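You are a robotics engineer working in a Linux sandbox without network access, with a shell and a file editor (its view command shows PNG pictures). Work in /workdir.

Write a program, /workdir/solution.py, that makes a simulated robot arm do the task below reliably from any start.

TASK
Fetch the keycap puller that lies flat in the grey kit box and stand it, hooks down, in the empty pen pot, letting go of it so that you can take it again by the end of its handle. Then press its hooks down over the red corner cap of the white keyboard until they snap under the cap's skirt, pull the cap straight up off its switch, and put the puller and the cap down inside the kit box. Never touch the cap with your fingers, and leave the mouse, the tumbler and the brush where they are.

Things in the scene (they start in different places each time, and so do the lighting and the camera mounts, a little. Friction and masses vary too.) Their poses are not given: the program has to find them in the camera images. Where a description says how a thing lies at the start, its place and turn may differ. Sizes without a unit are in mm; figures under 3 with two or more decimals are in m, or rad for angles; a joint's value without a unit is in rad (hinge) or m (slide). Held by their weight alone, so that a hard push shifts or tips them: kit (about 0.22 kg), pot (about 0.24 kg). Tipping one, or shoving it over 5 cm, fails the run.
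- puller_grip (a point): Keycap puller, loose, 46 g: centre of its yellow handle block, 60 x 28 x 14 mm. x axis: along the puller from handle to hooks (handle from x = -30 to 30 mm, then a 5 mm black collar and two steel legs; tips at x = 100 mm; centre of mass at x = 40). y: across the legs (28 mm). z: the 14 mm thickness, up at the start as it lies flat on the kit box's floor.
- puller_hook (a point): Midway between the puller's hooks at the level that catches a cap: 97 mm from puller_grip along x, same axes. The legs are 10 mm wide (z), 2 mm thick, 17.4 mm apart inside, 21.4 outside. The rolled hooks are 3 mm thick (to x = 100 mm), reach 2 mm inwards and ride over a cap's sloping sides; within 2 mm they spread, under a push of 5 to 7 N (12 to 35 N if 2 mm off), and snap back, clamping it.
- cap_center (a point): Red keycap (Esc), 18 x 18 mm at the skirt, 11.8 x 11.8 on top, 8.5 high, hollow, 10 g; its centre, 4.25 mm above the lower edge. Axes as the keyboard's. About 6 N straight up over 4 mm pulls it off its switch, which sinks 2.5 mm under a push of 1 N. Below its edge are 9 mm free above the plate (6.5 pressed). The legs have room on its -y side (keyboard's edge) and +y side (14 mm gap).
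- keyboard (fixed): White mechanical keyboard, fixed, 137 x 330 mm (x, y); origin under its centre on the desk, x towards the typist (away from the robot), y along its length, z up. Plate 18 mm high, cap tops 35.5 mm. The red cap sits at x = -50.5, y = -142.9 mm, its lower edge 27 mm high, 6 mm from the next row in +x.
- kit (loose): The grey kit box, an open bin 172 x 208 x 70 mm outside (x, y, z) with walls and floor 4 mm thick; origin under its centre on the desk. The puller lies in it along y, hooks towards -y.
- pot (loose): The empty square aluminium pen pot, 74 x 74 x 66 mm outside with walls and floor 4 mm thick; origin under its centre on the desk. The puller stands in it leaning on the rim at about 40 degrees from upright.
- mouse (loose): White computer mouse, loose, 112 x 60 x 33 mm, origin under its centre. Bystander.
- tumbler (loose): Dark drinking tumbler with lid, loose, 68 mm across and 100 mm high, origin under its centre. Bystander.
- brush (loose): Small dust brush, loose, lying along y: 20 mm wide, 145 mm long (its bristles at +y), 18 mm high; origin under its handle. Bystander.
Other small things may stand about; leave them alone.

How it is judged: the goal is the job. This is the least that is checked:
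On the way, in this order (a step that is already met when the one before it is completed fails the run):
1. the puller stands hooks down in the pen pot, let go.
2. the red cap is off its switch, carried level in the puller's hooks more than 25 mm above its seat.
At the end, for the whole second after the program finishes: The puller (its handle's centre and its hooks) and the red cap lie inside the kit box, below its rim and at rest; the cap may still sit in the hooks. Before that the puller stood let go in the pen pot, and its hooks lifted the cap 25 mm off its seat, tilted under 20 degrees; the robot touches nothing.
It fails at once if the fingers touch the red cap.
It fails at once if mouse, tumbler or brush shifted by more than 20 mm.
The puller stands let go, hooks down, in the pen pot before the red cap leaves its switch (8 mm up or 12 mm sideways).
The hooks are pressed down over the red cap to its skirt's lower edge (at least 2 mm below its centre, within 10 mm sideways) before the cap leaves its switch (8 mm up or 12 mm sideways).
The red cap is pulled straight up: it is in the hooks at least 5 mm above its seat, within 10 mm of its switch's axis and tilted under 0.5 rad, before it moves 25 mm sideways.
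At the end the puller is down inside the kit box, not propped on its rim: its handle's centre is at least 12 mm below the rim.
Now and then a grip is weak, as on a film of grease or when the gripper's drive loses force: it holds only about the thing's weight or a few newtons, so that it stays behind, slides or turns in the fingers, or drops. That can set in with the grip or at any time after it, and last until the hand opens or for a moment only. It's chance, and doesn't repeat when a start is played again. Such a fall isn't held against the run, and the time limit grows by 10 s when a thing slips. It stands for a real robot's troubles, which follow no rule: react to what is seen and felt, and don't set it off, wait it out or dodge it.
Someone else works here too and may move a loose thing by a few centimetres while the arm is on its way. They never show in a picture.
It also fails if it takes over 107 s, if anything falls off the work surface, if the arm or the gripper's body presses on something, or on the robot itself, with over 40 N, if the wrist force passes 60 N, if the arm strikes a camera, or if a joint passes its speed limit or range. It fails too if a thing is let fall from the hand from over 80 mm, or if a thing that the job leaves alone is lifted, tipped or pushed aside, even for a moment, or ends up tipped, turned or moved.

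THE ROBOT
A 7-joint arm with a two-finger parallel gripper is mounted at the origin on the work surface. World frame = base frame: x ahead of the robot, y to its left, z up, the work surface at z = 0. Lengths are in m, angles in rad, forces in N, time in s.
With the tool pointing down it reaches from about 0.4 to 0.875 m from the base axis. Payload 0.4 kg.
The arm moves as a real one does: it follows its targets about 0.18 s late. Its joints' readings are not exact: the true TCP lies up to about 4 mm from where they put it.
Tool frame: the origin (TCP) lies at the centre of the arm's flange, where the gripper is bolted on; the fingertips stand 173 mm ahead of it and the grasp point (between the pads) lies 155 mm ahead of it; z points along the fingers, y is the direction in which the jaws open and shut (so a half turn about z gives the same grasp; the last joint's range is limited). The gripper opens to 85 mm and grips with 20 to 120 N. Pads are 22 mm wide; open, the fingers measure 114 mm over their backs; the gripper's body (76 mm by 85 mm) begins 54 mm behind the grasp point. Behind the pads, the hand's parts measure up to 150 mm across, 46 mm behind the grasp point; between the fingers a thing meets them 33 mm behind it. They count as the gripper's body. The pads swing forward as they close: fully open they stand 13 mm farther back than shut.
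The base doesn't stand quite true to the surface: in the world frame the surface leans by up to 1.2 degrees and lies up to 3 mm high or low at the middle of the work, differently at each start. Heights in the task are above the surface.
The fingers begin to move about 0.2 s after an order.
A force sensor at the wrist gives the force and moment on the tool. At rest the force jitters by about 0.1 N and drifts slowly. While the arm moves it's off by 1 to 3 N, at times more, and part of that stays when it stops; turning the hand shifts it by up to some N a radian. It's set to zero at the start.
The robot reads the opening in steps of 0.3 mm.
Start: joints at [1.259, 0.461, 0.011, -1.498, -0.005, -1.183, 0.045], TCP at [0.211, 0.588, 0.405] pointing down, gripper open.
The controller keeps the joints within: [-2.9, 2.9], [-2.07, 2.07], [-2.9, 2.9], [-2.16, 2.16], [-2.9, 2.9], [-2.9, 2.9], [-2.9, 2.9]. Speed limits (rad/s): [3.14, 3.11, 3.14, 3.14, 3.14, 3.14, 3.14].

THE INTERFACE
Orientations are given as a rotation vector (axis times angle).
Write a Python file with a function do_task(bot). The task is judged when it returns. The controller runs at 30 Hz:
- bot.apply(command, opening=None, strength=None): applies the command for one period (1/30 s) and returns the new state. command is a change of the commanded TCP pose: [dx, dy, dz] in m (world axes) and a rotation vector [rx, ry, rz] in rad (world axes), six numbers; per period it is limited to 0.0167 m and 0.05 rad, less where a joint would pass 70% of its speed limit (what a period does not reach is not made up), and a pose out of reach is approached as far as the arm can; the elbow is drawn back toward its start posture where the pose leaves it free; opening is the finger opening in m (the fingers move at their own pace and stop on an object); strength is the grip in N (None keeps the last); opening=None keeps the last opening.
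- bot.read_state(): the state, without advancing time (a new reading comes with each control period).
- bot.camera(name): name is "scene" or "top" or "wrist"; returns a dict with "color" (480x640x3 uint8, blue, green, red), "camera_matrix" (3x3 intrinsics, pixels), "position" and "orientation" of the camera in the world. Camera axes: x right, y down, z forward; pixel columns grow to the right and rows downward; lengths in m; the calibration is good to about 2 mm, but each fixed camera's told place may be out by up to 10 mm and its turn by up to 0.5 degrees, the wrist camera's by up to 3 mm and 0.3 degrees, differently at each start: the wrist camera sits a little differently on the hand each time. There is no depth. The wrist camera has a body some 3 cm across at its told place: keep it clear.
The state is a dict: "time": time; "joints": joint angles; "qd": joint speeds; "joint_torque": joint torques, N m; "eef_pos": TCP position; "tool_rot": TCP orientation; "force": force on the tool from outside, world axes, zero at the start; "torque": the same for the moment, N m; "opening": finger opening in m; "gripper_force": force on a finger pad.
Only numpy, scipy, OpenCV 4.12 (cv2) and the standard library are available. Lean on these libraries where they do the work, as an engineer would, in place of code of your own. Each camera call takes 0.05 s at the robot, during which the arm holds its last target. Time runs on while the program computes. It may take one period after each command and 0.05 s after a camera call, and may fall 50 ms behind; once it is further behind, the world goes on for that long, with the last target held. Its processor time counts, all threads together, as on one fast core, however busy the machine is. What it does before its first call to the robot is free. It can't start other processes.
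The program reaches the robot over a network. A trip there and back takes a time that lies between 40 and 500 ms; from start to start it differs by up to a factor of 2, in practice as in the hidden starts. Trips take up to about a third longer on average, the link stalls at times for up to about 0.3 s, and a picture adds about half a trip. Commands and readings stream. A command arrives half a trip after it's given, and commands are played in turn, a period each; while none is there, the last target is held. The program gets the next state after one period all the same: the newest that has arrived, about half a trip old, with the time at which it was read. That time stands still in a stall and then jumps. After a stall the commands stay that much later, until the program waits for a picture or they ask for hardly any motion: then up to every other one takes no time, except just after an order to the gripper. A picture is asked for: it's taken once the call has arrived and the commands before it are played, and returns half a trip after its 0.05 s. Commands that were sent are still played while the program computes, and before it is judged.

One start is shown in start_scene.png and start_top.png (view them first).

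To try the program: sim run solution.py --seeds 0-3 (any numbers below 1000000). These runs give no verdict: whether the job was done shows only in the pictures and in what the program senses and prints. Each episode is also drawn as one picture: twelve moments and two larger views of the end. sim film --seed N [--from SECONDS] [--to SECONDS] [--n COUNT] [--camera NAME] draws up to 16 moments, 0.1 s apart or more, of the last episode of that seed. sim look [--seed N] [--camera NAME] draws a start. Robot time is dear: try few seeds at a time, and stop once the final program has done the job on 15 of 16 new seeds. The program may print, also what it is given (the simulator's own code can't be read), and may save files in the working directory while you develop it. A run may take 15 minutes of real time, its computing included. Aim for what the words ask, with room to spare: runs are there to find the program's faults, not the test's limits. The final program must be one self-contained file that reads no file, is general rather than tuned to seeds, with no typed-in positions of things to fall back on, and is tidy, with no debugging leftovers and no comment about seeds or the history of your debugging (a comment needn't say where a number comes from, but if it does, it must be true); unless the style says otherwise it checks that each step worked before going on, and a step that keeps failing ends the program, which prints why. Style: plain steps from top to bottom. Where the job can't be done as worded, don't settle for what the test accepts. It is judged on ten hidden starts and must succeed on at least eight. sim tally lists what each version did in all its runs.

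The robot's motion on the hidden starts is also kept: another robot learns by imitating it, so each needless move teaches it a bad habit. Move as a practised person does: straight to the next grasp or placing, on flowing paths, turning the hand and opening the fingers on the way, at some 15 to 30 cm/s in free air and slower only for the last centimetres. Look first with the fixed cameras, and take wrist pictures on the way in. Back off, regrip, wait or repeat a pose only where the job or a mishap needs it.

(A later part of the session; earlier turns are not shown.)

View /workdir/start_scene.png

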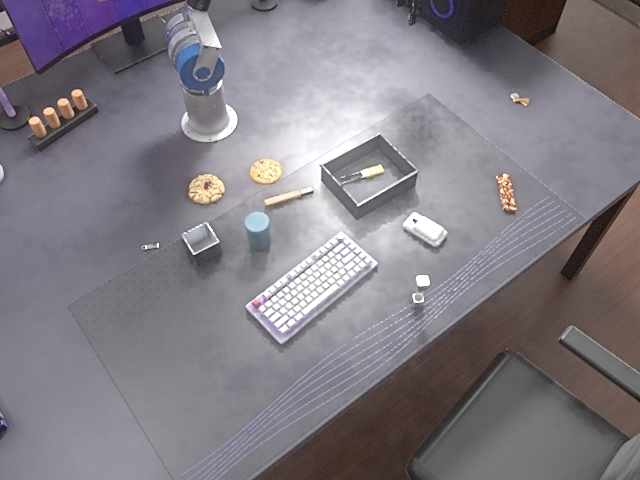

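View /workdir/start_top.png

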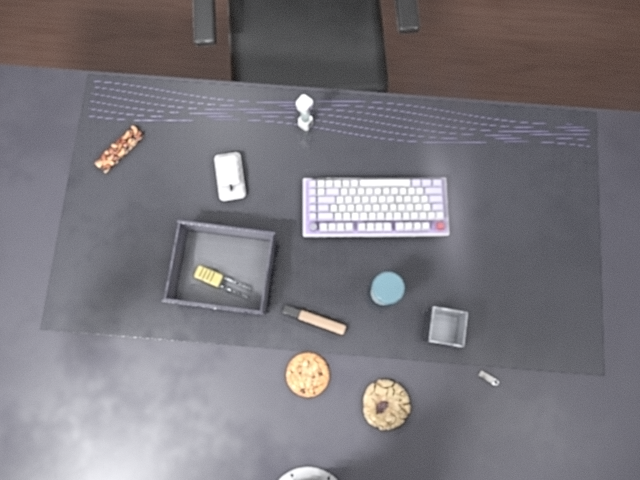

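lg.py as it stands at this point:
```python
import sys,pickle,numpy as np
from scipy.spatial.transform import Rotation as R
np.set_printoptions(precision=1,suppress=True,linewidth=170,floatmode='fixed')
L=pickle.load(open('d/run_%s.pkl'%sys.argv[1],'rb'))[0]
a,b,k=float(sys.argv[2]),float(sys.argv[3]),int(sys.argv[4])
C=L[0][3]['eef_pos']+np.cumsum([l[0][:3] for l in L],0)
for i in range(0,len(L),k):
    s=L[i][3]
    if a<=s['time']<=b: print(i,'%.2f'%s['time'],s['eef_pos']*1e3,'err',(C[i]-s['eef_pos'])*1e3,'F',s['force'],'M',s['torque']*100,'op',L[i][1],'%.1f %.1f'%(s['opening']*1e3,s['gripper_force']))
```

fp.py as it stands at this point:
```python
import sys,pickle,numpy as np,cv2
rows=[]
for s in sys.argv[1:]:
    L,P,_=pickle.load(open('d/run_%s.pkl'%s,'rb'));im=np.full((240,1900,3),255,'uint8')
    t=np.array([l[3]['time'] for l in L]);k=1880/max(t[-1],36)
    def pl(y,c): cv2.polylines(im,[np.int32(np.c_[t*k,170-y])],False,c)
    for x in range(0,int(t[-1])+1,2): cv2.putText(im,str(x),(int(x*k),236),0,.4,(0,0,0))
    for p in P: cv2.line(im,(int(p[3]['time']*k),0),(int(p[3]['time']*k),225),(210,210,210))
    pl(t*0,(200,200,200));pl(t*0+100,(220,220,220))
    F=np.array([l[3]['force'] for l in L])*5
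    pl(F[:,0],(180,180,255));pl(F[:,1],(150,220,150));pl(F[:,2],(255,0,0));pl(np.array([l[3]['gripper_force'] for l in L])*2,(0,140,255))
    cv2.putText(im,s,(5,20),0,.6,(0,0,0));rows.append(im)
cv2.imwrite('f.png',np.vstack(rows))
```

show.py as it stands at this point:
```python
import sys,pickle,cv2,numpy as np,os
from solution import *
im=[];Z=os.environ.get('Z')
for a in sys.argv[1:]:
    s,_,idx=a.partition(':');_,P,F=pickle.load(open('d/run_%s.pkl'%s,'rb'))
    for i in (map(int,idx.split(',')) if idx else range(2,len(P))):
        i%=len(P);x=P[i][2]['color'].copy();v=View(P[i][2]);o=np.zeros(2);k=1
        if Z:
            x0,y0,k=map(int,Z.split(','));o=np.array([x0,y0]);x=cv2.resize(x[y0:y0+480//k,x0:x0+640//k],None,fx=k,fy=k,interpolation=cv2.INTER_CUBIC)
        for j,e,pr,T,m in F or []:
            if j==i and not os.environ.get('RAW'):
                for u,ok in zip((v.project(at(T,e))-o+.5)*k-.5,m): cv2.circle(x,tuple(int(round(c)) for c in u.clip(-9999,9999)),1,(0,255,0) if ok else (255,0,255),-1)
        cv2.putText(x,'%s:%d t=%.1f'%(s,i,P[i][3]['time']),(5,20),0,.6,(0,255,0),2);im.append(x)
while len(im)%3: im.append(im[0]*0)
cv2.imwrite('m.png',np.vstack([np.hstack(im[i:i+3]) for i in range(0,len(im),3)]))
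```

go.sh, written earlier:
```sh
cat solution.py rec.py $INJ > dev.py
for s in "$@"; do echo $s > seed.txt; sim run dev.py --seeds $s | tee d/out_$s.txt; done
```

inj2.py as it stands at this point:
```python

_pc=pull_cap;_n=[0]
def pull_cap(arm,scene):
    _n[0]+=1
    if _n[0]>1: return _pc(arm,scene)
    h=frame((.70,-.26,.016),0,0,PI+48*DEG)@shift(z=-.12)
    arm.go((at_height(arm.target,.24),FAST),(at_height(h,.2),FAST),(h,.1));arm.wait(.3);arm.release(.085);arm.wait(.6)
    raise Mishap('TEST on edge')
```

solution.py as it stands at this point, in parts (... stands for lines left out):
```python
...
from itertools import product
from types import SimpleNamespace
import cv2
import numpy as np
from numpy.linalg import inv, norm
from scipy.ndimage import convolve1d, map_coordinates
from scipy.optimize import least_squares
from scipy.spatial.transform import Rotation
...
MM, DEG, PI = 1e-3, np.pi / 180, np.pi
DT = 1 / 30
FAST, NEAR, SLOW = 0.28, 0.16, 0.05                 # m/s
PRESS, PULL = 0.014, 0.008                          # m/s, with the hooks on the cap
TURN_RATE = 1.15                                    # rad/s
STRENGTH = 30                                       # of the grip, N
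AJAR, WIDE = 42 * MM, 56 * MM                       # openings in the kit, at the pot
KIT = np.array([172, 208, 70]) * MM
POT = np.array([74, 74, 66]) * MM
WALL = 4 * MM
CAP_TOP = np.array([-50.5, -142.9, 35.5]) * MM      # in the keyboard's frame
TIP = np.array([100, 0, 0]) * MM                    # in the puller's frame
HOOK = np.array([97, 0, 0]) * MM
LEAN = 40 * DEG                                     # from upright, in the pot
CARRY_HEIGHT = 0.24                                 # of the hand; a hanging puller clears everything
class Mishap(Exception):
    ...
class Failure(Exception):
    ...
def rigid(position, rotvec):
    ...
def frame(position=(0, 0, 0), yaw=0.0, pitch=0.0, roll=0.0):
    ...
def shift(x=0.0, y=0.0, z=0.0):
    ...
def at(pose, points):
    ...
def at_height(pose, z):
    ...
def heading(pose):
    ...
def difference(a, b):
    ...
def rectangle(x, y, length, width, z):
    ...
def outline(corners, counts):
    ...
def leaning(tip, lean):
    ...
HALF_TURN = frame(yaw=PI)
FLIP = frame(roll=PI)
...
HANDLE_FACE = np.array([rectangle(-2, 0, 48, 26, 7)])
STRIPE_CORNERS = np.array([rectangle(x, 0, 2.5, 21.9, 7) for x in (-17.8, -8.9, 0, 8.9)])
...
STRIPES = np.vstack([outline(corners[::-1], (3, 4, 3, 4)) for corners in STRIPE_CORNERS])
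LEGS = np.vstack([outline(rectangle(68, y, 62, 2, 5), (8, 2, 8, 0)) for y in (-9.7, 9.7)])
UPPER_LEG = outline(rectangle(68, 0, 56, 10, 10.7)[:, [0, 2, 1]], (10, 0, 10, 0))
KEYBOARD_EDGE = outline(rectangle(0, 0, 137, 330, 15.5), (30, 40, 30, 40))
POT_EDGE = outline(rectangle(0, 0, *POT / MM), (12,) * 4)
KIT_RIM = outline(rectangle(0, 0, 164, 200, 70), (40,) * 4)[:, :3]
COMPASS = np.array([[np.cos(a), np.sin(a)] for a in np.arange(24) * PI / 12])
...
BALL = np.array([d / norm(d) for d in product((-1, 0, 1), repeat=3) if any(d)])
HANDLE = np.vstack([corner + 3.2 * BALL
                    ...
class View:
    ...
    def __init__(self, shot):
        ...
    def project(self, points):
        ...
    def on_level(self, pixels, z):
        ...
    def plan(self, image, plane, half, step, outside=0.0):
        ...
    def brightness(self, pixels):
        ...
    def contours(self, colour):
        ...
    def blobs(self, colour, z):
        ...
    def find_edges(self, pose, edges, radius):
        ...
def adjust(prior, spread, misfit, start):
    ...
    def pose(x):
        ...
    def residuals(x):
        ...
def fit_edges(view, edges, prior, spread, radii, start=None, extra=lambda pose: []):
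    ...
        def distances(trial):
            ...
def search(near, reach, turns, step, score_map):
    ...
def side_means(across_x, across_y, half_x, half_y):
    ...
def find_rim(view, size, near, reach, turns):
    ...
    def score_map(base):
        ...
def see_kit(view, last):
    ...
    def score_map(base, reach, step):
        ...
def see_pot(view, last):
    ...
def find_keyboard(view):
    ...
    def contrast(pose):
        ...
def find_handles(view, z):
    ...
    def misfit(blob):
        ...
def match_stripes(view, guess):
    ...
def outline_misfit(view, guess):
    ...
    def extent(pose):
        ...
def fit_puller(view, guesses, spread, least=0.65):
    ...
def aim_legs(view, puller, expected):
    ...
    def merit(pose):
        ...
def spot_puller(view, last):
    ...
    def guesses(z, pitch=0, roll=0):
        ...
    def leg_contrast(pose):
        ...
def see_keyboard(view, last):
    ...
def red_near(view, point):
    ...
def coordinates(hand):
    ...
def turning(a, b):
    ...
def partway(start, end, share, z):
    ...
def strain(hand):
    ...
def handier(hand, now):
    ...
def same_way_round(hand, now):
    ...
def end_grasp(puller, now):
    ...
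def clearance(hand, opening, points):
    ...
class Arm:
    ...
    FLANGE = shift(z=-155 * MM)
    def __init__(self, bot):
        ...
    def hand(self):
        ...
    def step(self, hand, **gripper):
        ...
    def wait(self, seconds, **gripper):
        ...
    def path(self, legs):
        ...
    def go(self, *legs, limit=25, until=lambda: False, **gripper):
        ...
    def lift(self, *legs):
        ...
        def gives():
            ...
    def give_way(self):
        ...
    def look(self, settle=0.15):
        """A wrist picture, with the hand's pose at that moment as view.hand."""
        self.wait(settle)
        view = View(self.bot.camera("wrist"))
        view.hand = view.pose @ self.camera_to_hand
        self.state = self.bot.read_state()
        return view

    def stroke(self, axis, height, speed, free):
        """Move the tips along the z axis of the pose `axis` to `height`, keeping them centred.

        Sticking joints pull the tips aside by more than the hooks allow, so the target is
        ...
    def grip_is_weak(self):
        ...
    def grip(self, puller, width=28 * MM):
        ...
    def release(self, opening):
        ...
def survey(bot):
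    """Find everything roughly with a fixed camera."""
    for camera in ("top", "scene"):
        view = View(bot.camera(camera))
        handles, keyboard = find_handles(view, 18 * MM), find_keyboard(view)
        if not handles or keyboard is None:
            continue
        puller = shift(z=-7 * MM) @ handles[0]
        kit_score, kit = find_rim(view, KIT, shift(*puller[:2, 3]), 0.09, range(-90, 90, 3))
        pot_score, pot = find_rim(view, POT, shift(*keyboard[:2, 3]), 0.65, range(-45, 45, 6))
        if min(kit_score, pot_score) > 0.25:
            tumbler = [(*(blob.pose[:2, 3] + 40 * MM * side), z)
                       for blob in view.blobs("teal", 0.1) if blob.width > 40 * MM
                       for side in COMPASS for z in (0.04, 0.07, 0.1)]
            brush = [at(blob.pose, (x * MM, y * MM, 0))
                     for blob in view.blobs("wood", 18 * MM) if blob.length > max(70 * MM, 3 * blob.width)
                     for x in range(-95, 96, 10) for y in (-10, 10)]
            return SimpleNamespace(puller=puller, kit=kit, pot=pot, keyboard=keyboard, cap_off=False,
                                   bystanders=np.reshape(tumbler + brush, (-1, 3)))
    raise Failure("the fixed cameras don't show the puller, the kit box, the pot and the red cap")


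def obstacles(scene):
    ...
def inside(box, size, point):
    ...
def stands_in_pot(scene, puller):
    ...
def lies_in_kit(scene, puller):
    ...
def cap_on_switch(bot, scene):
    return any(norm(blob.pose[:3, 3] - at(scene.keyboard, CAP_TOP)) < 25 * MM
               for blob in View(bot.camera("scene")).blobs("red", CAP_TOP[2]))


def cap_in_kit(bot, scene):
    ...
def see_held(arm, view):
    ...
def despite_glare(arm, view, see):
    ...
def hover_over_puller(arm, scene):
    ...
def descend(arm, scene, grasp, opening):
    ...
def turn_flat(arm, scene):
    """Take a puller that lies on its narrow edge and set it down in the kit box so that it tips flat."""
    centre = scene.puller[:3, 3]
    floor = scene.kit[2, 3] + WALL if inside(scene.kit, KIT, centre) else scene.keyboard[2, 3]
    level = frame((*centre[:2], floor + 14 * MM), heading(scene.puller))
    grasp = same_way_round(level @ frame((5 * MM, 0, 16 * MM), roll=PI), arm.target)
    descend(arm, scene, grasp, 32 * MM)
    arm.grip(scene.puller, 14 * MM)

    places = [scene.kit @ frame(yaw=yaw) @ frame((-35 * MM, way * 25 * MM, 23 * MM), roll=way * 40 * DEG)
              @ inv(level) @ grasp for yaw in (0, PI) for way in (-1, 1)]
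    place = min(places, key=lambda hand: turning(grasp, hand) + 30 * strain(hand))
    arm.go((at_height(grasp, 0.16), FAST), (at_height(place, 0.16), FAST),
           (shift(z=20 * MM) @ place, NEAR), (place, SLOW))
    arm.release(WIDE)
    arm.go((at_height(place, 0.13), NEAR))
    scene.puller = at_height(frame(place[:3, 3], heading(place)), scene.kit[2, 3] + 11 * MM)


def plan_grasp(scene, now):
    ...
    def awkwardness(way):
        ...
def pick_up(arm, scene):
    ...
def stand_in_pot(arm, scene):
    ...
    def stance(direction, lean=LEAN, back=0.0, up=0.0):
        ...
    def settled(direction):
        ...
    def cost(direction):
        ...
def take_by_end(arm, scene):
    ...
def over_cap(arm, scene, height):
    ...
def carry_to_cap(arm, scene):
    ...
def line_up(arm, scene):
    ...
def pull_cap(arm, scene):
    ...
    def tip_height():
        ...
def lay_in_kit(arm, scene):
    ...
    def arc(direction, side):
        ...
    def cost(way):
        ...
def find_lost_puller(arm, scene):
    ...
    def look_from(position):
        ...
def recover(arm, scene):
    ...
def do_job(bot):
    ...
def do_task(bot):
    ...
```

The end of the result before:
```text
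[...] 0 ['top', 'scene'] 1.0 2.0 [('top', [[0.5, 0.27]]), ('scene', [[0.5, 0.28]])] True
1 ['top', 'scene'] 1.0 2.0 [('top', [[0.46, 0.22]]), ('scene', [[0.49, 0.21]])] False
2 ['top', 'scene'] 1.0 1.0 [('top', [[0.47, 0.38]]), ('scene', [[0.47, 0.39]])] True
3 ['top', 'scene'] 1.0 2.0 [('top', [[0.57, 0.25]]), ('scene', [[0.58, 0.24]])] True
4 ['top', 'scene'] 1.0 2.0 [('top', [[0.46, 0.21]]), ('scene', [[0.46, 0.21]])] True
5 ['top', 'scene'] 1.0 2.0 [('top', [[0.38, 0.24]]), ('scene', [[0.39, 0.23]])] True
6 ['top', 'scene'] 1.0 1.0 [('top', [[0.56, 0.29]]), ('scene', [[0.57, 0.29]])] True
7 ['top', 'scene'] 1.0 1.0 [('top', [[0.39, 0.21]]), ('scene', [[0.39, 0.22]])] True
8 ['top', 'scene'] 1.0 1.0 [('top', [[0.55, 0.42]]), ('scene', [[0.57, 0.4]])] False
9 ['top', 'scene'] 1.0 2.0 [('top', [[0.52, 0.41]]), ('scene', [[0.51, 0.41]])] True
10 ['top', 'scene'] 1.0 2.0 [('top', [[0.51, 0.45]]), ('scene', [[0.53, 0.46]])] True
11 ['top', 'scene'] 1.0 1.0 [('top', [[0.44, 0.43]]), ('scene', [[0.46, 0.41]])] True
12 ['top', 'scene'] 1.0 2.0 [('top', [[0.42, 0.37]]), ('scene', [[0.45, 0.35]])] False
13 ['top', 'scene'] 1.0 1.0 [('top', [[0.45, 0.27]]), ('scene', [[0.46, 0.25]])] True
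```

```bash
cd /workdir; python3 - <<'E'
s=open('solution.py').read()
s=s.replace('''< 25 * MM
               for blob in View(bot.camera("scene")).blobs("red", CAP_TOP[2]))''','''< 30 * MM
               for camera in ("top", "scene")
               for blob in View(bot.camera(camera)).blobs("red", CAP_TOP[2]))''')
open('solution.py','w').write(s)
E
cat > inj2.py <<'E'

_pc=pull_cap;_n=[0]
def pull_cap(arm,scene):
    _n[0]+=1
    if _n[0]>1: raise Failure('TEST over')
    h=frame((.70,-.26,.014),0,0,PI+70*DEG)@shift(z=-.12)@frame(pitch=-4*DEG)
    arm.go((at_height(arm.target,.24),FAST),(at_height(h,.2),FAST),(h,.1));arm.wait(.5);arm.release(.05);arm.go((h@shift(z=-.06),.1),(shift(z=.1)@h@shift(z=-.06),.2))
    raise Mishap('TEST on edge')
E
F='grep -v -e #.*box -e kbd -e qmin -e held'; INJ=inj2.py bash go.sh 0 | $F | sed 4,11d
```

```text
seed 0: ran (61.54 s, 0.51 s of it while the program computed)
  peaks (forces smoothed over 0.04 s; joint_speed as a share of its limit): {'wrist_N': 2.81, 'joint_speed': 0.67}
  printed:
    Mishap: TEST on edge.
     24.6 #5 puller None [] of 0
     24.7 #5 puller None [] of 2
     26.3 #7 puller [ 642.7 -356.8   11.9] [63.   1.3  0.3] ['0.98'] of 2
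     28.8 #9 puller [ 642.7 -359.4    8.6] [62.8  1.5  0.5] ['1.00'] of 2
     31.8 #9 grip [ 641.1 -362.7   21.2] [  62.8    1.5 -179.5]
    Mishap: the fingers did not close on the handle.
     34.4 #10 puller [ 642.5 -359.1    8.6] [63.   1.2  0.3] ['1.00'] of 2
     35.9 #12 puller [ 642.8 -358.9    8.6] [63.   1.4  0.5] ['1.00'] of 2
     38.9 #12 grip [ 641.2 -362.2   21.2] [  63.     1.4 -179.5]
    Mishap: the fingers did not close on the handle.
     41.2 #13 puller [ 642.5 -358.9    8.8] [63.   1.3  0.5] ['1.00'] of 2
     42.6 #15 puller [ 642.7 -358.8    8.6] [62.9  1.4  0.6] ['1.00'] of 2
     45.7 #15 grip [ 641.1 -362.1   21.2] [  62.9    1.4 -179.4]
    Mishap: the fingers did not close on the handle.
     48.0 #16 puller [ 642.4 -358.7    9.3] [62.9  1.1  0.2] ['0.98'] of 2
     49.4 #18 puller [ 642.8 -358.8    8.7] [63.   1.5  0.3] ['1.00'] of 2
     52.5 #18 grip [ 641.2 -362.1   21.3] [  63.     1.5 -179.7]
    Mishap: the fingers did not close on the handle.
     54.8 #19 puller [ 642.6 -358.9    8.8] [63.   1.4  0.4] ['1.00'] of 2
     56.2 #21 puller [ 642.7 -358.5    9.4] [62.9  1.5  0.5] ['1.00'] of 2
     59.3 #21 grip [ 641.1 -361.8   22. ] [  62.9    1.5 -179.5]
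    Mishap: the fingers did not close on the handle.
    Giving up: too many mishaps.
seed 0 drawn, picture: /workdir/pics/film_41_0.png
```

```bash
cd /workdir; python3 lg.py 0 17 33 14 | cut -c1-90; python3 - <<'E'
import pickle,numpy as np
L=pickle.load(open('d/run_0.pkl','rb'))[0]
for l in L[::10]:
    if 17<l[3]['time']<27: print(round(l[3]['time'],1),l[3]['joints'].round(2),abs(l[3]['qd']).max().round(2),np.linalg.norm(l[0][:3]).round(4),np.linalg.norm(l[0][3:]).round(3))
E
```

```text
448 17.01 [ 520.6 -198.7  367.8] err [  5.7  22.5 -30.3] F [ 4.5 -5.2  0.2] M [-11.3 -17.7
462 17.48 [ 524.8 -175.9  343.8] err [ 19.9 -46.3  43.9] F [ 4.1 -4.1 -3.3] M [-19.6 -14.3
476 17.94 [ 559.1 -251.6  386.0] err [  60.2 -128.8  -46.9] F [ 3.2 -2.0  1.4] M [-30.7 -1
490 18.42 [ 641.3 -408.3  330.1] err [ 60.6 -98.7 -70.8] F [ 1.8 -3.0  1.7] M [-59.1  -8.2
504 18.88 [ 698.4 -482.2  275.2] err [ 12.4 -35.8 -67.0] F [ 3.9 -2.5  0.8] M [-64.4  -9.7
518 19.34 [ 698.7 -486.1  232.7] err [ 12.1 -32.0 -71.3] F [ 3.5 -4.3 -1.6] M [-68.5  -7.4
532 19.82 [ 696.5 -488.7  182.6] err [ 14.3 -29.4 -66.8] F [ 2.9 -4.5  0.9] M [-69.1  -6.9
546 20.27 [ 700.3 -483.8  142.9] err [ 10.5 -34.2 -34.9] F [ 4.2 -4.1 -0.1] M [-70.4  -8.7
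560 20.74 [ 698.1 -486.0  137.3] err [ 12.7 -32.1 -29.4] F [ 3.6 -3.6  0.0] M [-68.2  -7.7
574 21.21 [ 698.4 -486.2  139.6] err [ 12.9 -39.1 -29.0] F [ 3.8 -3.7  0.9] M [-59.6  -7.9
588 21.67 [ 700.6 -491.7  148.6] err [ 13.8 -75.4 -20.7] F [ 3.9 -2.5 -0.2] M [-63.3  -8.4
602 22.14 [ 685.4 -513.7  166.8] err [ 29.6 -60.6  40.8] F [ 4.2 -3.2 -1.0] M [-70.2  -6.5
616 22.62 [ 684.4 -516.3  248.2] err [ 30.5 -56.7 -16.0] F [ 2.0 -4.0  2.3] M [-53.1  -7.0
630 23.07 [ 685.7 -510.0  273.1] err [ 26.9 -21.4  28.5] F [ 2.6 -4.1  1.2] M [-60.6  -8.1
644 23.54 [ 682.3 -458.7  343.8] err [24.3  0.8  4.7] F [ 4.7 -2.3 -0.0] M [-39.0 -12.0  -
658 24.01 [ 673.8 -388.4  381.5] err [ 30.4 -40.6 -26.5] F [ 3.2 -2.8 -0.0] M [ -9.2 -12.4
672 25.39 [ 672.6 -370.5  383.1] err [-18.8 -17.0 -28.1] F [ 3.6 -3.5 -0.5] M [ -4.2 -13.0
686 25.88 [ 607.8 -311.3  386.5] err [  7.9 -44.8 -31.6] F [ 3.3 -3.4 -0.3] M [ 1.7 -8.3 -
700 26.92 [ 584.8 -298.0  383.4] err [ 34.8 -62.2 -43.5] F [ 3.7 -3.3 -0.2] M [ -5.6 -12.3
714 27.46 [ 587.5 -300.0  376.5] err [ 41.4 -69.8 -72.0] F [ 3.3 -2.4  1.0] M [-1.6 -8.3 -
728 27.93 [ 599.3 -307.4  344.6] err [ 34.3 -67.2 -57.6] F [ 2.7 -2.2 -0.5] M [ 3.9 -0.5 -
742 29.13 [ 602.8 -316.5  315.1] err [ 37.2 -49.2 -53.5] F [ 0.9 -0.1  0.2] M [ 2.2  6.1 -
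756 29.60 [ 613.3 -304.1  274.8] err [ 30.9 -55.7 -69.7] F [-0.5  1.2 -1.4] M [ 3.6  2.2 -
770 30.07 [ 612.5 -301.2  231.2] err [ 31.7 -58.6 -33.2] F [ 0.7 -0.3 -0.0] M [ 3.2  3.7 -
784 30.53 [ 613.2 -301.4  226.1] err [ 30.9 -58.4 -34.6] F [ 0.8 -0.3  0.2] M [ 3.9  3.7 -
798 31.00 [ 613.4 -301.6  220.5] err [ 30.8 -58.3 -35.5] F [ 0.4 -0.0  0.2] M [3.9 4.7 0.2
812 31.46 [ 613.4 -301.6  214.1] err [ 30.8 -58.2 -35.6] F [0.3 0.1 0.2] M [ 3.2  4.4 -0.1
826 31.82 [ 613.4 -301.6  209.1] err [ 30.8 -58.2 -32.9] F [1.1 0.1 0.1] M [4.0 4.5 0.3] o
840 32.40 [ 613.4 -301.6  204.9] err [ 30.8 -58.2 -25.7] F [ 0.6  0.1 -0.2] M [ 3.9  4.2 -
854 32.87 [ 613.4 -301.6  206.8] err [ 30.7 -58.3 -26.4] F [ 0.6 -0.3 -0.0] M [ 3.6  5.0 -
17.1 [-0.26  0.4  -0.04 -1.72  0.01 -1.08 -0.22] 0.65 0.0017 0.0
17.4 [-0.24  0.42 -0.05 -1.73  0.01 -1.06 -0.14] 0.13 0.0089 0.026
17.7 [-0.29  0.4  -0.04 -1.64  0.07 -1.18 -0.21] 0.69 0.0131 0.038
18.1 [-0.56  0.59  0.09 -1.36  0.3  -1.42 -0.47] 1.04 0.013 0.038
18.4 [-0.76  0.91  0.28 -0.93  0.42 -1.77 -0.51] 1.66 0.0088 0.025
18.7 [-0.78  1.29  0.56 -0.32  0.4  -2.15 -0.33] 1.52 0.0033 0.0
19.1 [-0.79  1.38  0.95 -0.18  0.1  -2.24 -0.27] 0.21 0.0033 0.0
19.4 [-0.81  1.41  0.96 -0.23  0.06 -2.2  -0.31] 0.12 0.0033 0.0
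19.8 [-0.81  1.45  0.97 -0.22  0.02 -2.18 -0.35] 0.15 0.0032 0.0
20.1 [-0.8   1.5   1.04 -0.18 -0.07 -2.19 -0.37] 0.49 0.0 0.0
20.4 [-0.82  1.52  1.16 -0.2  -0.19 -2.18 -0.38] 0.15 0.0 0.0
20.7 [-0.83  1.52  1.18 -0.22 -0.21 -2.17 -0.37] 0.04 0.0 0.0
21.1 [-0.84  1.52  1.19 -0.23 -0.22 -2.16 -0.37] 0.02 0.0006 0.0
21.4 [-0.84  1.51  1.23 -0.21 -0.27 -2.18 -0.37] 0.94 0.0033 0.0
21.7 [-0.89  1.57  1.83 -0.22 -0.83 -2.25 -0.32] 1.77 0.0039 0.0
22.1 [-0.92  1.59  2.08 -0.22 -1.06 -2.3  -0.31] 0.16 0.0066 0.0
22.4 [-0.9   1.5   1.98 -0.18 -0.93 -2.34 -0.27] 0.65 0.0002 0.0
22.7 [-0.92  1.48  2.08 -0.22 -0.96 -2.36 -0.19] 0.27 0.0055 0.032
23.1 [-1.01  1.47  1.94 -0.44 -0.84 -2.25 -0.13] 1.11 0.0065 0.038
23.4 [-1.12  1.31  1.68 -0.8  -0.8  -1.99 -0.13] 0.93 0.0063 0.038
23.8 [-1.16  1.08  1.44 -1.08 -0.83 -1.72 -0.11] 0.8 0.0025 0.016
25.0 [-1.05  0.8   1.07 -1.3  -0.82 -1.41 -0.07] 0.01 0.0001 0.0
25.3 [-1.04  0.8   1.06 -1.29 -0.81 -1.4  -0.08] 0.23 0.009 0.0
25.7 [-1.02  0.68  0.96 -1.42 -0.69 -1.3  -0.08] 0.77 0.002 0.0
26.7 [-0.96  0.49  0.77 -1.62 -0.5  -1.15 -0.13] 0.0 0.0001 0.001
26.9 [-0.96  0.49  0.76 -1.62 -0.49 -1.15 -0.13] 0.13 0.0027 0.038
```

```bash
cd /workdir; python3 - <<'E'
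s=open('solution.py').read()
s=s.replace('''        self.state = self.bot.read_state()
        return view
''','''        self.state = self.bot.read_state()
        behind, turned = norm(np.split(difference(self.hand(), self.target), 2), axis=1)
        if behind > 8 * MM or turned > 2 * DEG:         # the arm's limits cut a move short
            self.wait(0.4)
            self.target = self.hand()
        return view
''')
open('solution.py','w').write(s)
E
sed -i 's/(.70,-.26,.014)/(.735,-.04,.018)/' inj2.py; F='grep -v -e #.*box -e kbd -e held'; INJ=inj2.py bash go.sh 0 | $F | sed 4,11d
```

```text
seed 0: ran (70.08 s, 5.33 s of it while the program computed)
  peaks (forces smoothed over 0.04 s; joint_speed as a share of its limit): {'wrist_N': 2.86, 'joint_speed': 0.48}
  printed:
    Mishap: TEST on edge.
     24.5 #5 puller None [] of 4
     25.2 #5 puller None [] of 22
     27.7 #6 puller None [] of 4
     28.3 #6 puller None [] of 22
     31.4 #6 grip [ 739.3 -211.1   30. ] [  89.8    0.  -180. ]
     32.2 #6 opening 13.1
     39.1 #7 puller None [] of 4
     39.8 #7 puller None [] of 22
     41.1 #9 puller None [] of 4
     41.8 #9 puller None [] of 22
    Mishap: the puller lies on its edge.
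     43.0 #10 puller None [] of 4
     43.6 #10 puller None [] of 22
     44.9 #11 puller None [] of 4
     45.6 #11 puller None [] of 22
     46.9 #11 grip [527.2 255.5  43. ] [ 167.2   -0.  -180. ]
     47.5 #11 opening 13.1
     52.8 #12 puller [532.4 267.6  17.8] [173.6   2.   -0. ] ['1.00'] of 4
     54.2 #14 puller [532.3 267.6  18.4] [173.6   1.8   0.3] ['1.00'] of 4
     55.5 #14 grip [535.9 267.3  31. ] [ 173.6    1.8 -179.7]
     56.1 #14 opening 27.0
     59.9 #15 pot [ 482.9 -383.6   -0.5] [-2.9  0.  -0.1] m 0.92
     60.0 #15 puller [ 477.  -410.1  215.2] [86.7 23.  -0.2] ['1.00'] of 2
     63.8 #16 puller [ 479.8 -420.8   83. ] [89.4 47.4  4.2] ['0.91'] of 2
     65.1 #16 grip [ 479.6 -432.3   95.6] [  84.   -38.5 -176.3]
     65.8 #16 opening 27.6
    Giving up: TEST over.
    qmin [-1.24  0.26 -0.86 -1.87 -0.53 -1.94 -2.54] qmax [ 1.26  1.38  0.68 -0.56  0.62 -0.31  0.05]
seed 0 drawn, picture: /workdir/pics/film_42_0.png
```

```bash
cd /workdir; python3 - <<'E'
s=open('solution.py').read()
s=s.replace("arm.go((at_height(place, 0.13), NEAR))","arm.go((place @ shift(z=-0.12), NEAR))")
open('solution.py','w').write(s)
E
cat > sm.sh <<'E'
bash go.sh "$@" | grep -E 'ran|peaks|Mishap|Giving|Done|The |qmin|Error|Traceback|None|red|fail' | cut -c1-210 | sed 's/peaks (forces smoothed over 0.04 s; joint_speed as a share of its limit)//'
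E
bash sm.sh 10 11 12 13 14 15; python3 fp.py 10 11 12 13 14 15
```

View /workdir/f.png

```text
seed 10: ran (33.07 s, 0.77 s of it while the program computed)
  : {'wrist_N': 5.26, 'joint_speed': 0.53}
     23.9 #7 red 11.4
     23.9 #7 red 1.2
     27.4 #8 red 2.0
    Done: the puller and the red cap lie in the kit box.
    qmin [-1.22  0.21 -0.42 -1.9  -0.36 -1.65 -2.24] qmax [ 1.26  1.05  0.19 -1.03  1.21 -0.75  2.58]
seed 11: ran (33.02 s, 0.75 s of it while the program computed)
  : {'wrist_N': 19.43, 'joint_speed': 0.41}
     24.1 #7 red 6.5
     24.1 #7 red 0.4
     27.2 #8 red 2.9
    Done: the puller and the red cap lie in the kit box.
    qmin [-1.25  0.12 -0.47 -2.   -0.55 -1.64 -2.34] qmax [ 1.26  0.93  0.33 -1.28  0.79 -0.72  0.05]
seed 12: ran (31.85 s, 0.77 s of it while the program computed)
  : {'wrist_N': 11.75, 'joint_speed': 0.43}
     22.7 #7 red 8.9
     22.7 #7 red 2.3
     26.0 #8 red 2.0
    Done: the puller and the red cap lie in the kit box.
    qmin [-0.95  0.21 -0.34 -1.88 -0.49 -1.6  -2.06] qmax [ 1.26  1.08  0.33 -1.07  0.95 -0.65  0.05]
seed 13: ran (37.61 s, 0.76 s of it while the program computed)
  : {'wrist_N': 23.24, 'joint_speed': 0.47}; upsets: ['pot was moved 32 mm at 7.9 s']
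     23.7 #7 red 2.7
     23.7 #7 red 2.3
    The hooks came up without the cap: pressing again.
     28.9 #8 red 4.3
     28.9 #8 red 4.0
     32.0 #9 red 2.9
    Done: the puller and the red cap lie in the kit box.
    qmin [-1.12  0.23 -0.31 -1.92 -0.51 -1.34 -2.15] qmax [ 1.26  1.02  0.29 -1.24  0.79 -0.62  2.49]
seed 14: ran (22.85 s, 0.77 s of it while the program computed)
  : {'wrist_N': 30.12, 'joint_speed': 0.42}
     21.4 #7 red 18.5
     21.4 #7 red 20.9
    Giving up: the cap is neither on its switch nor in the hooks.
    qmin [-1.38  0.14 -0.6  -2.02 -0.44 -1.18 -2.24] qmax [ 1.26  0.82  0.23 -1.5   0.64 -0.61  0.05]
seed 15: ran (32.09 s, 0.73 s of it while the program computed)
  : {'wrist_N': 18.99, 'joint_speed': 0.49}
     23.5 #8 red 4.2
     23.5 #8 red 0.6
     26.5 #9 red 1.6
    Done: the puller and the red cap lie in the kit box.
    qmin [-1.09  0.16 -0.43 -2.   -0.58 -1.37 -2.26] qmax [ 1.26  0.9   0.24 -1.43  0.71 -0.58  2.58]
```

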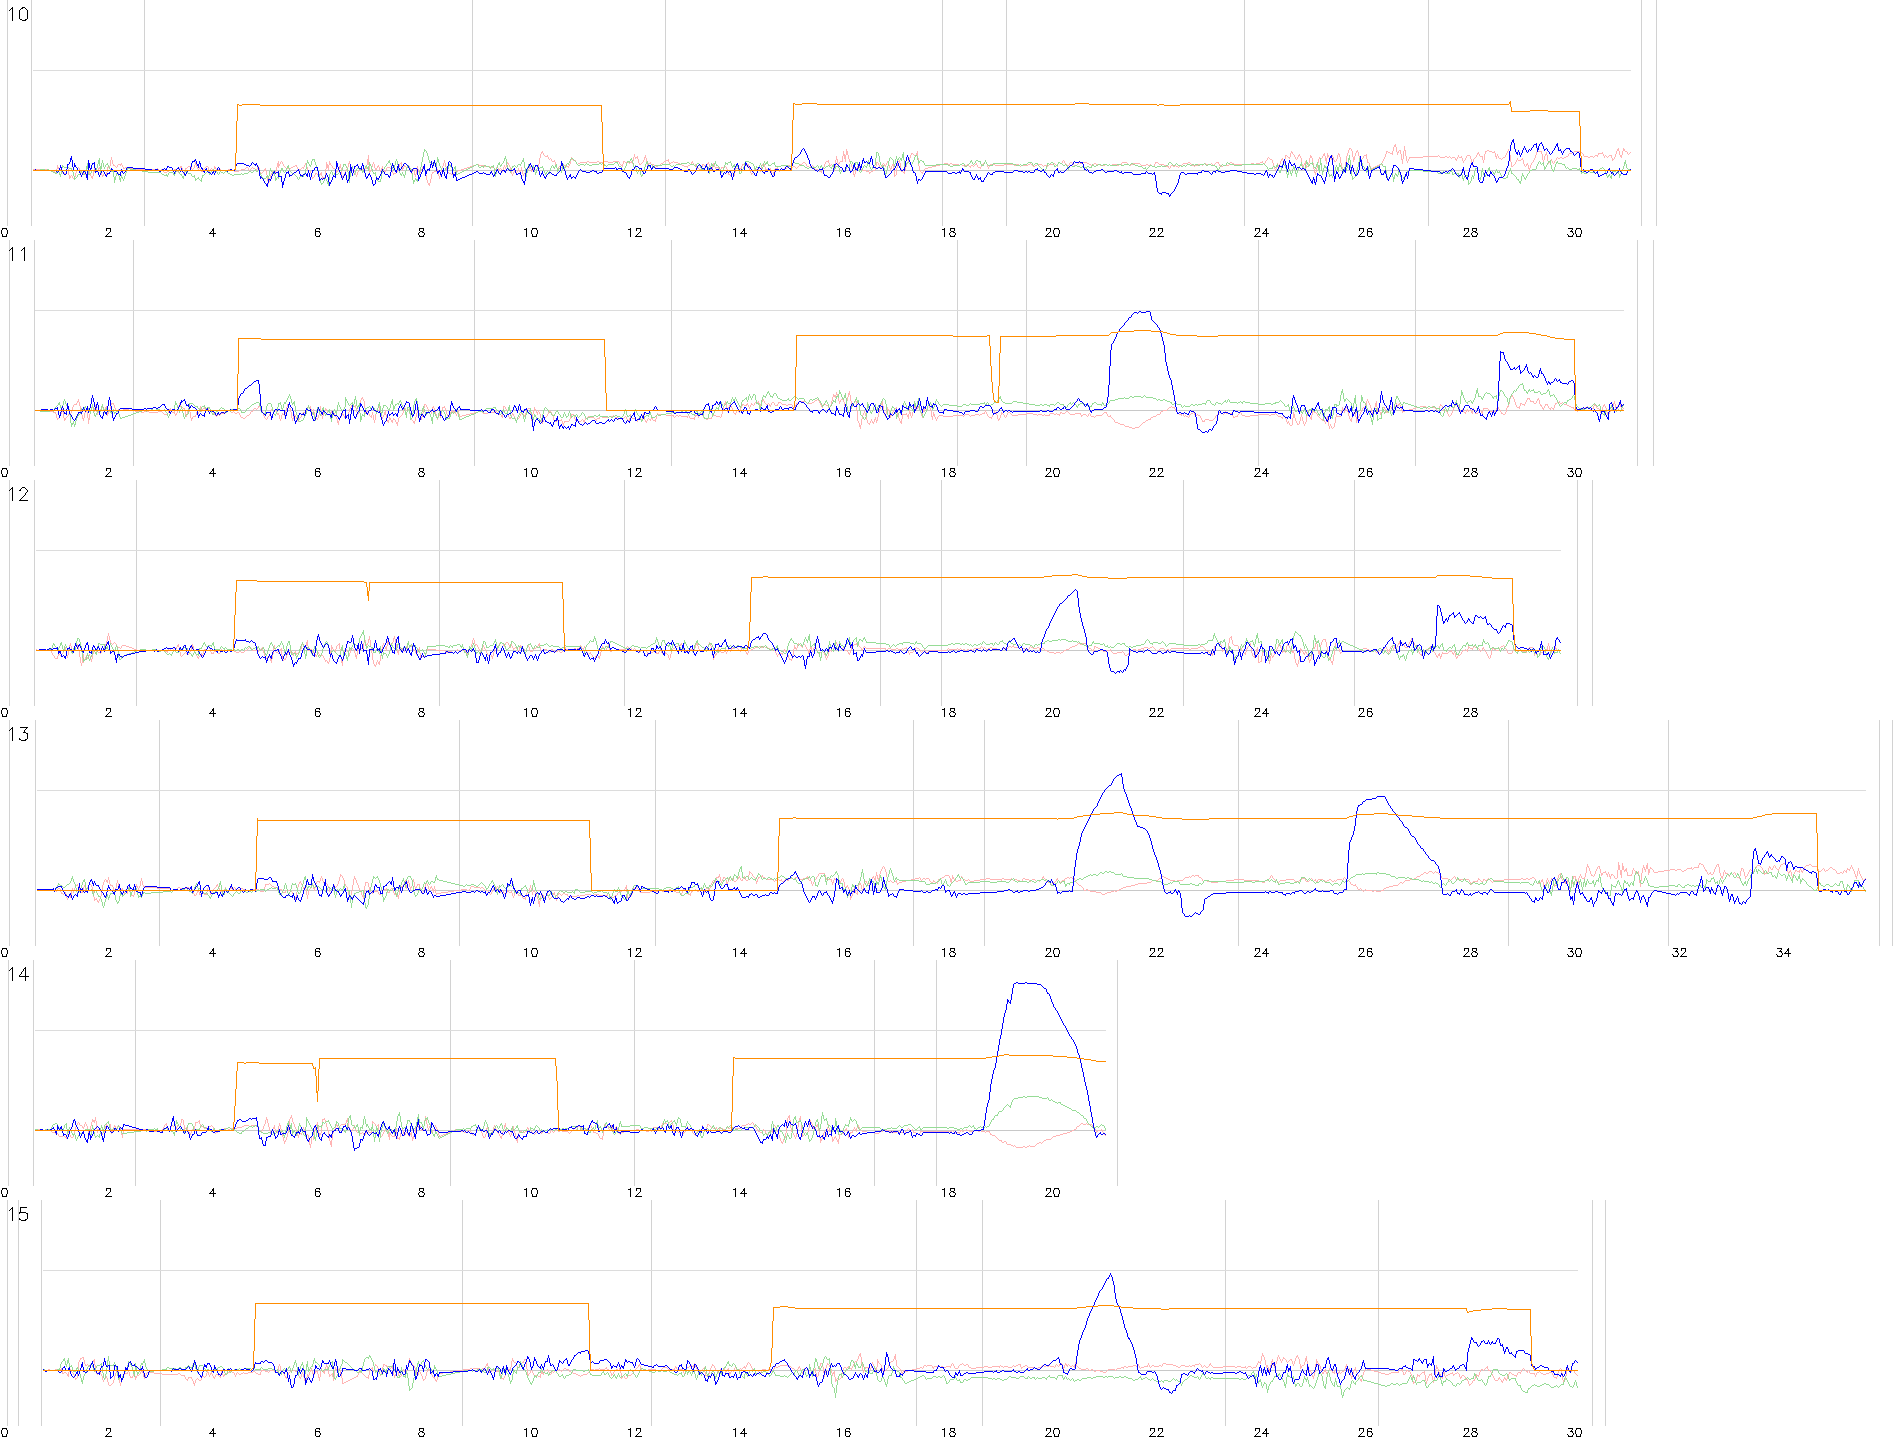

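```bash
cd /workdir; for s in 10 11 12 13 14 15; do cp d/run_$s.pkl keep/d$s.pkl; done; for s in 11 13 14 15; do grep -E 'kbd|held|#[01] box' d/out_$s.txt;echo; done; python3 show.py 14:5,6,7 13:6,7 11:6 15:0,7 12:6
```

View /workdir/m.png

```text
      0.2 #0 kbd [590.5  48.6   0. ] [-8. -0.  0.] m 1.00
      0.3 #0 box 0.81 [422.6 416.5   0. ] [0. 0. 0.] moved [-22. -16.]
      0.4 #0 box 0.99 [ 386.9 -422.7    0. ] [3. 0. 0.] moved [-204. -471.]
      9.2 #3 held tip [-104.1   -1.3    9.9] centre [-4.1 -0.3 13. ]
     18.3 #5 held tip [  9.4  -0.2 113.7] centre [ 1.1 -0.3 14.1]
     18.4 #5 kbd [602.4  44.7  -5.2] [-8.  -0.4 -0.6] m 0.81
     19.7 #6 held tip [  9.4   0.3 117.2] centre [ 1.2 -0.2 17.5]
     19.7 #6 kbd [602.4  44.9  -4.7] [-8.  -1.1 -0.9] m 0.80
     24.1 #7 held tip [ 10.    0.  117.1] centre [ 1.3 -0.2 17.5]
     24.1 #7 kbd [602.5  44.7  -4.4] [-8.1 -1.2 -0.9] m 0.78
     27.1 #8 held tip [ 10.8  -0.1 116.9] centre [ 1.6 -0.3 17.3]

      0.2 #0 kbd [ 673.6 -105.3    0. ] [-4.4 -0.  -0. ] m 0.66
      0.2 #0 box 0.46 [473. 248.   0.] [6. 0. 0.] moved [ 19. -24.]
      0.4 #0 box 0.85 [ 547.2 -377.1    0. ] [-3.  0.  0.] moved [-126. -272.]
      8.9 #3 held tip [-103.7   -1.6   12.2] centre [-3.7  0.1 12. ]
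     17.5 #5 held tip [ 12.6  -0.3 116. ] centre [ 6.9  0.2 16.1]
     17.6 #5 kbd [ 665.7 -115.8    0.2] [-4.1 -1.   0.3] m 0.82
     18.9 #6 held tip [ 12.3  -0.1 116.1] centre [ 6.8  0.2 16.3]
     18.9 #6 kbd [ 665.4 -115.8   -0.6] [-4.  -1.6 -0. ] m 0.72
     23.7 #7 held tip [ 14.1  -0.8 116.3] centre [ 6.9  0.2 16.6]
     23.7 #7 kbd [ 665.5 -115.9   -0.1] [-4.1 -2.   0.2] m 0.72
     28.9 #8 held tip [ 13.6  -0.8 116.2] centre [ 6.9  0.1 16.4]
     28.9 #8 kbd [ 665.5 -115.9   -0.7] [-4.  -1.7 -0.2] m 0.70
     31.9 #9 held tip [ 13.3  -0.4 116.1] centre [ 6.9 -0.1 16.3]

      0.2 #0 kbd [ 593.  -126.1    0. ] [ 6.5 -0.  -0. ] m 0.51
      0.2 #0 box 0.79 [397.  404.3   0. ] [-9.  0.  0.] moved [-11.  34.]
      0.4 #0 box 0.89 [ 376.9 -403.7    0. ] [-9.  0.  0.] moved [-216. -278.]
      8.7 #3 held tip [102.7  -0.4  30.6] centre [ 3.7 -0.5 16.6]
     16.8 #5 held tip [  2.3   0.7 118.8] centre [-3.6  0.  18.9]
     16.8 #5 kbd [ 591.  -125.7    2.3] [ 6.1 -0.9 -0.1] m 0.72
     18.0 #6 held tip [  0.6   1.  118.3] centre [-3.5  0.  18.4]
     18.0 #6 kbd [ 591.1 -125.9    1.7] [ 6.1 -0.5 -0.4] m 0.65
     21.4 #7 held tip [  0.5   0.5 118.1] centre [-3.4 -0.  18.2]
     21.4 #7 kbd [ 591.1 -125.8    1.2] [ 6.1 -0.  -0.7] m 0.67

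      0.3 #1 kbd [674.5 -59.4   0. ] [-7.7  0.   0. ] m 0.76
      0.4 #1 box 0.62 [408.6 235.3   0. ] [9. 0. 0.] moved [-15. -31.]
      0.6 #1 box 1.00 [ 492.3 -383.7    0. ] [15.  0.  0.] moved [-182. -324.]
      8.9 #4 held tip [-102.    -1.5   13.5] centre [-2.1 -4.  12.3]
     17.6 #6 held tip [ 14.7  -1.6 116.9] centre [ 7.4 -3.4 17.1]
     17.6 #6 kbd [673.2 -62.   -2.4] [-7.9 -0.1  0.5] m 0.81
     18.8 #7 held tip [ 14.2  -1.4 117. ] centre [ 7.3 -3.3 17.3]
     18.9 #7 kbd [673.7 -62.4  -0.9] [-8.  -0.6  1.3] m 0.71
     23.5 #8 held tip [ 15.6  -2.1 117.4] centre [ 7.2 -3.4 17.8]
     23.5 #8 kbd [673.7 -62.5  -0.8] [-8.  -0.9  1.1] m 0.72
     26.4 #9 held tip [ 14.6  -1.4 116.5] centre [ 7.5 -3.6 16.8]
```

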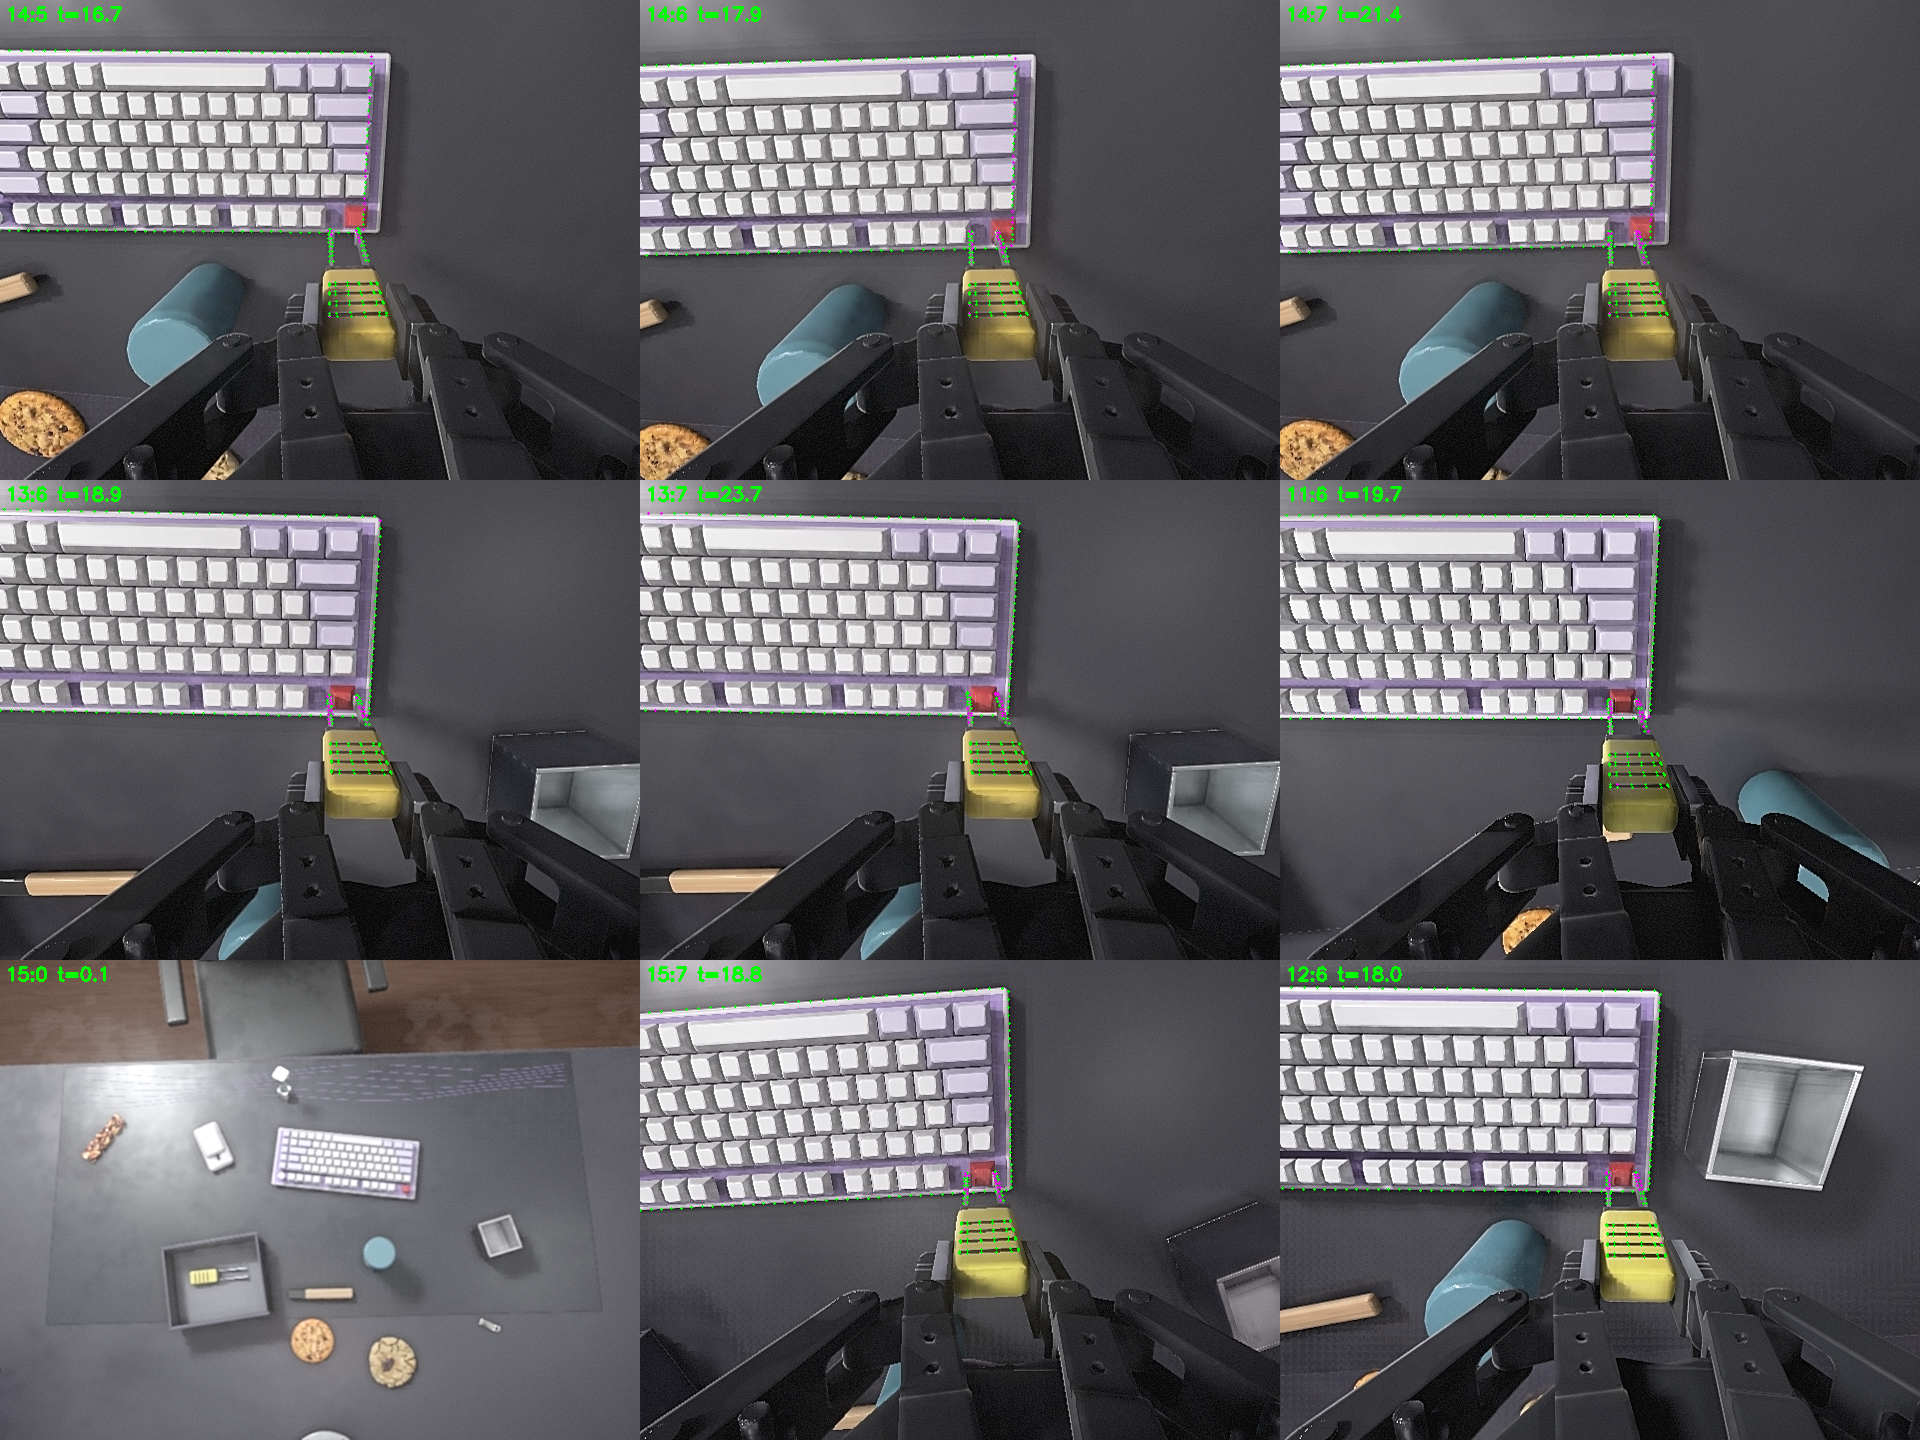

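```bash
cd /workdir; cat > t10.py <<'E'
import sys,pickle
from solution import *
np.set_printoptions(precision=1,suppress=True,linewidth=190,floatmode='fixed')
CAP=np.vstack([rectangle(0,0,18,18,-8.5),rectangle(0,0,11.8,11.8,0)])
for f in sys.argv[1:]:
    L,P,F=pickle.load(open(f,'rb'));w=[p for p in P if p[0]=='wrist'][0]
    M=inv(rigid(w[2]['position'],w[2]['orientation']))@rigid(w[3]['eef_pos'],w[3]['tool_rot'])
    ks=[(x[0],x[3]) for x in F if len(x[1])==len(KEYBOARD_EDGE) and P[x[0]][0]=='wrist'][:3]
    if len(ks)<3: continue
    tips=[at(inv(View(P[j][2]).pose@M)@[x[3] for x in F if x[0]==j and len(x[1])==len(STRIPES)+len(LEGS)][-1],TIP) for j,K in ks[:2]]
    tip=np.mean(tips,0);j,K=ks[1];S=[l[3] for l in L[P[j][1]:P[ks[2][0]][1]]]
    z=np.array([(at(inv(K)@rigid(s['eef_pos'],s['tool_rot']),tip)-CAP_TOP)*1e3 for s in S]);Fz=np.array([s['force'][2] for s in S]);Fz-=Fz[0]
    Mx=np.array([s['torque']@K[:3,0] for s in S]);Mx=(Mx-Mx[0])/.275
    v=View(P[ks[0][0]][2]);p=v.project(at(ks[0][1],CAP+CAP_TOP));c=min(v.contours('red'),key=lambda c:norm(c.mean(0)-p.mean(0)))
    print(f,'contact',z[Fz>5][:1,2],'min %.1f'%z[:,2].min(),'Fmax %.0f'%Fz.max(),'pull at',z[Fz<-3][:1,2],'side %.1f'%abs(Mx[Fz<-3]).max(initial=0),'capz',np.array([at(k,CAP_TOP)[2] for _,k in ks])*1e3,'tipz',np.array(tips)[:,2]*1e3-155,'px',(c.min(0)+c.max(0)-p.min(0)-p.max(0))/2)
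E
python3 t10.py keep/a0.pkl keep/b3.pkl d/run_{1,2,4,5,6,7,8,10,11,12,13,15}.pkl
```

```text
keep/b3.pkl contact [] min -16.8 Fmax 2 pull at [-12.1] side 0.5 capz [33.6 33.7 32.9] tipz [116.9 116.4] px [-0.8  1.2]
d/run_1.pkl contact [-16.1] min -16.2 Fmax 8 pull at [-9.2] side 0.3 capz [34.3 34.4 34.2] tipz [118.0 117.0] px [ 0.4 -0.5]
d/run_2.pkl contact [] min -17.3 Fmax 2 pull at [-10.6] side 0.3 capz [31.9 32.1 32.1] tipz [121.8 121.1] px [-0.1  0.3]
d/run_4.pkl contact [-17.0] min -17.0 Fmax 6 pull at [-10.0] side 0.4 capz [36.4 35.9 36.2] tipz [119.7 119.7] px [-1.0  0.4]
d/run_5.pkl contact [] min -16.5 Fmax 3 pull at [-11.4] side 0.6 capz [32.6 31.9 32.1] tipz [118.3 119.0] px [ 0.1 -0.3]
d/run_6.pkl contact [-16.9] min -17.1 Fmax 17 pull at [-9.9] side 0.6 capz [39.8 39.4 39.6] tipz [116.4 116.2] px [-0.0 -0.1]
d/run_7.pkl contact [-16.2] min -16.9 Fmax 15 pull at [] side 0.0 capz [38.0 38.3 38.3] tipz [118.4 114.1] px [-0.7  0.1]
d/run_8.pkl contact [-16.8] min -16.8 Fmax 8 pull at [-9.8] side 0.9 capz [36.2 36.5 36.9] tipz [117.6 117.2] px [-0.6  0.1]
d/run_10.pkl contact [] min -16.9 Fmax 2 pull at [-11.2] side 0.2 capz [33.8 34.5 34.6] tipz [119.4 118.1] px [-0.6 -0.1]
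d/run_11.pkl contact [-14.9] min -15.1 Fmax 20 pull at [-7.9] side 0.4 capz [31.4 31.9 32.3] tipz [113.7 117.2] px [-0.8  1.0]
d/run_12.pkl contact [-16.5] min -16.7 Fmax 12 pull at [-9.6] side 0.6 capz [40.5 39.7 40.3] tipz [117.6 117.8] px [-0.1 -0.1]
d/run_13.pkl contact [-14.0] min -14.4 Fmax 24 pull at [-7.0] side 0.9 capz [34.0 33.5 33.2] tipz [116.0 116.1] px [-0.3  0.6]
d/run_15.pkl contact [-15.6] min -16.0 Fmax 20 pull at [-8.7] side 0.4 capz [31.6 30.8 31.2] tipz [116.9 117.0] px [0.2 0.7]
```

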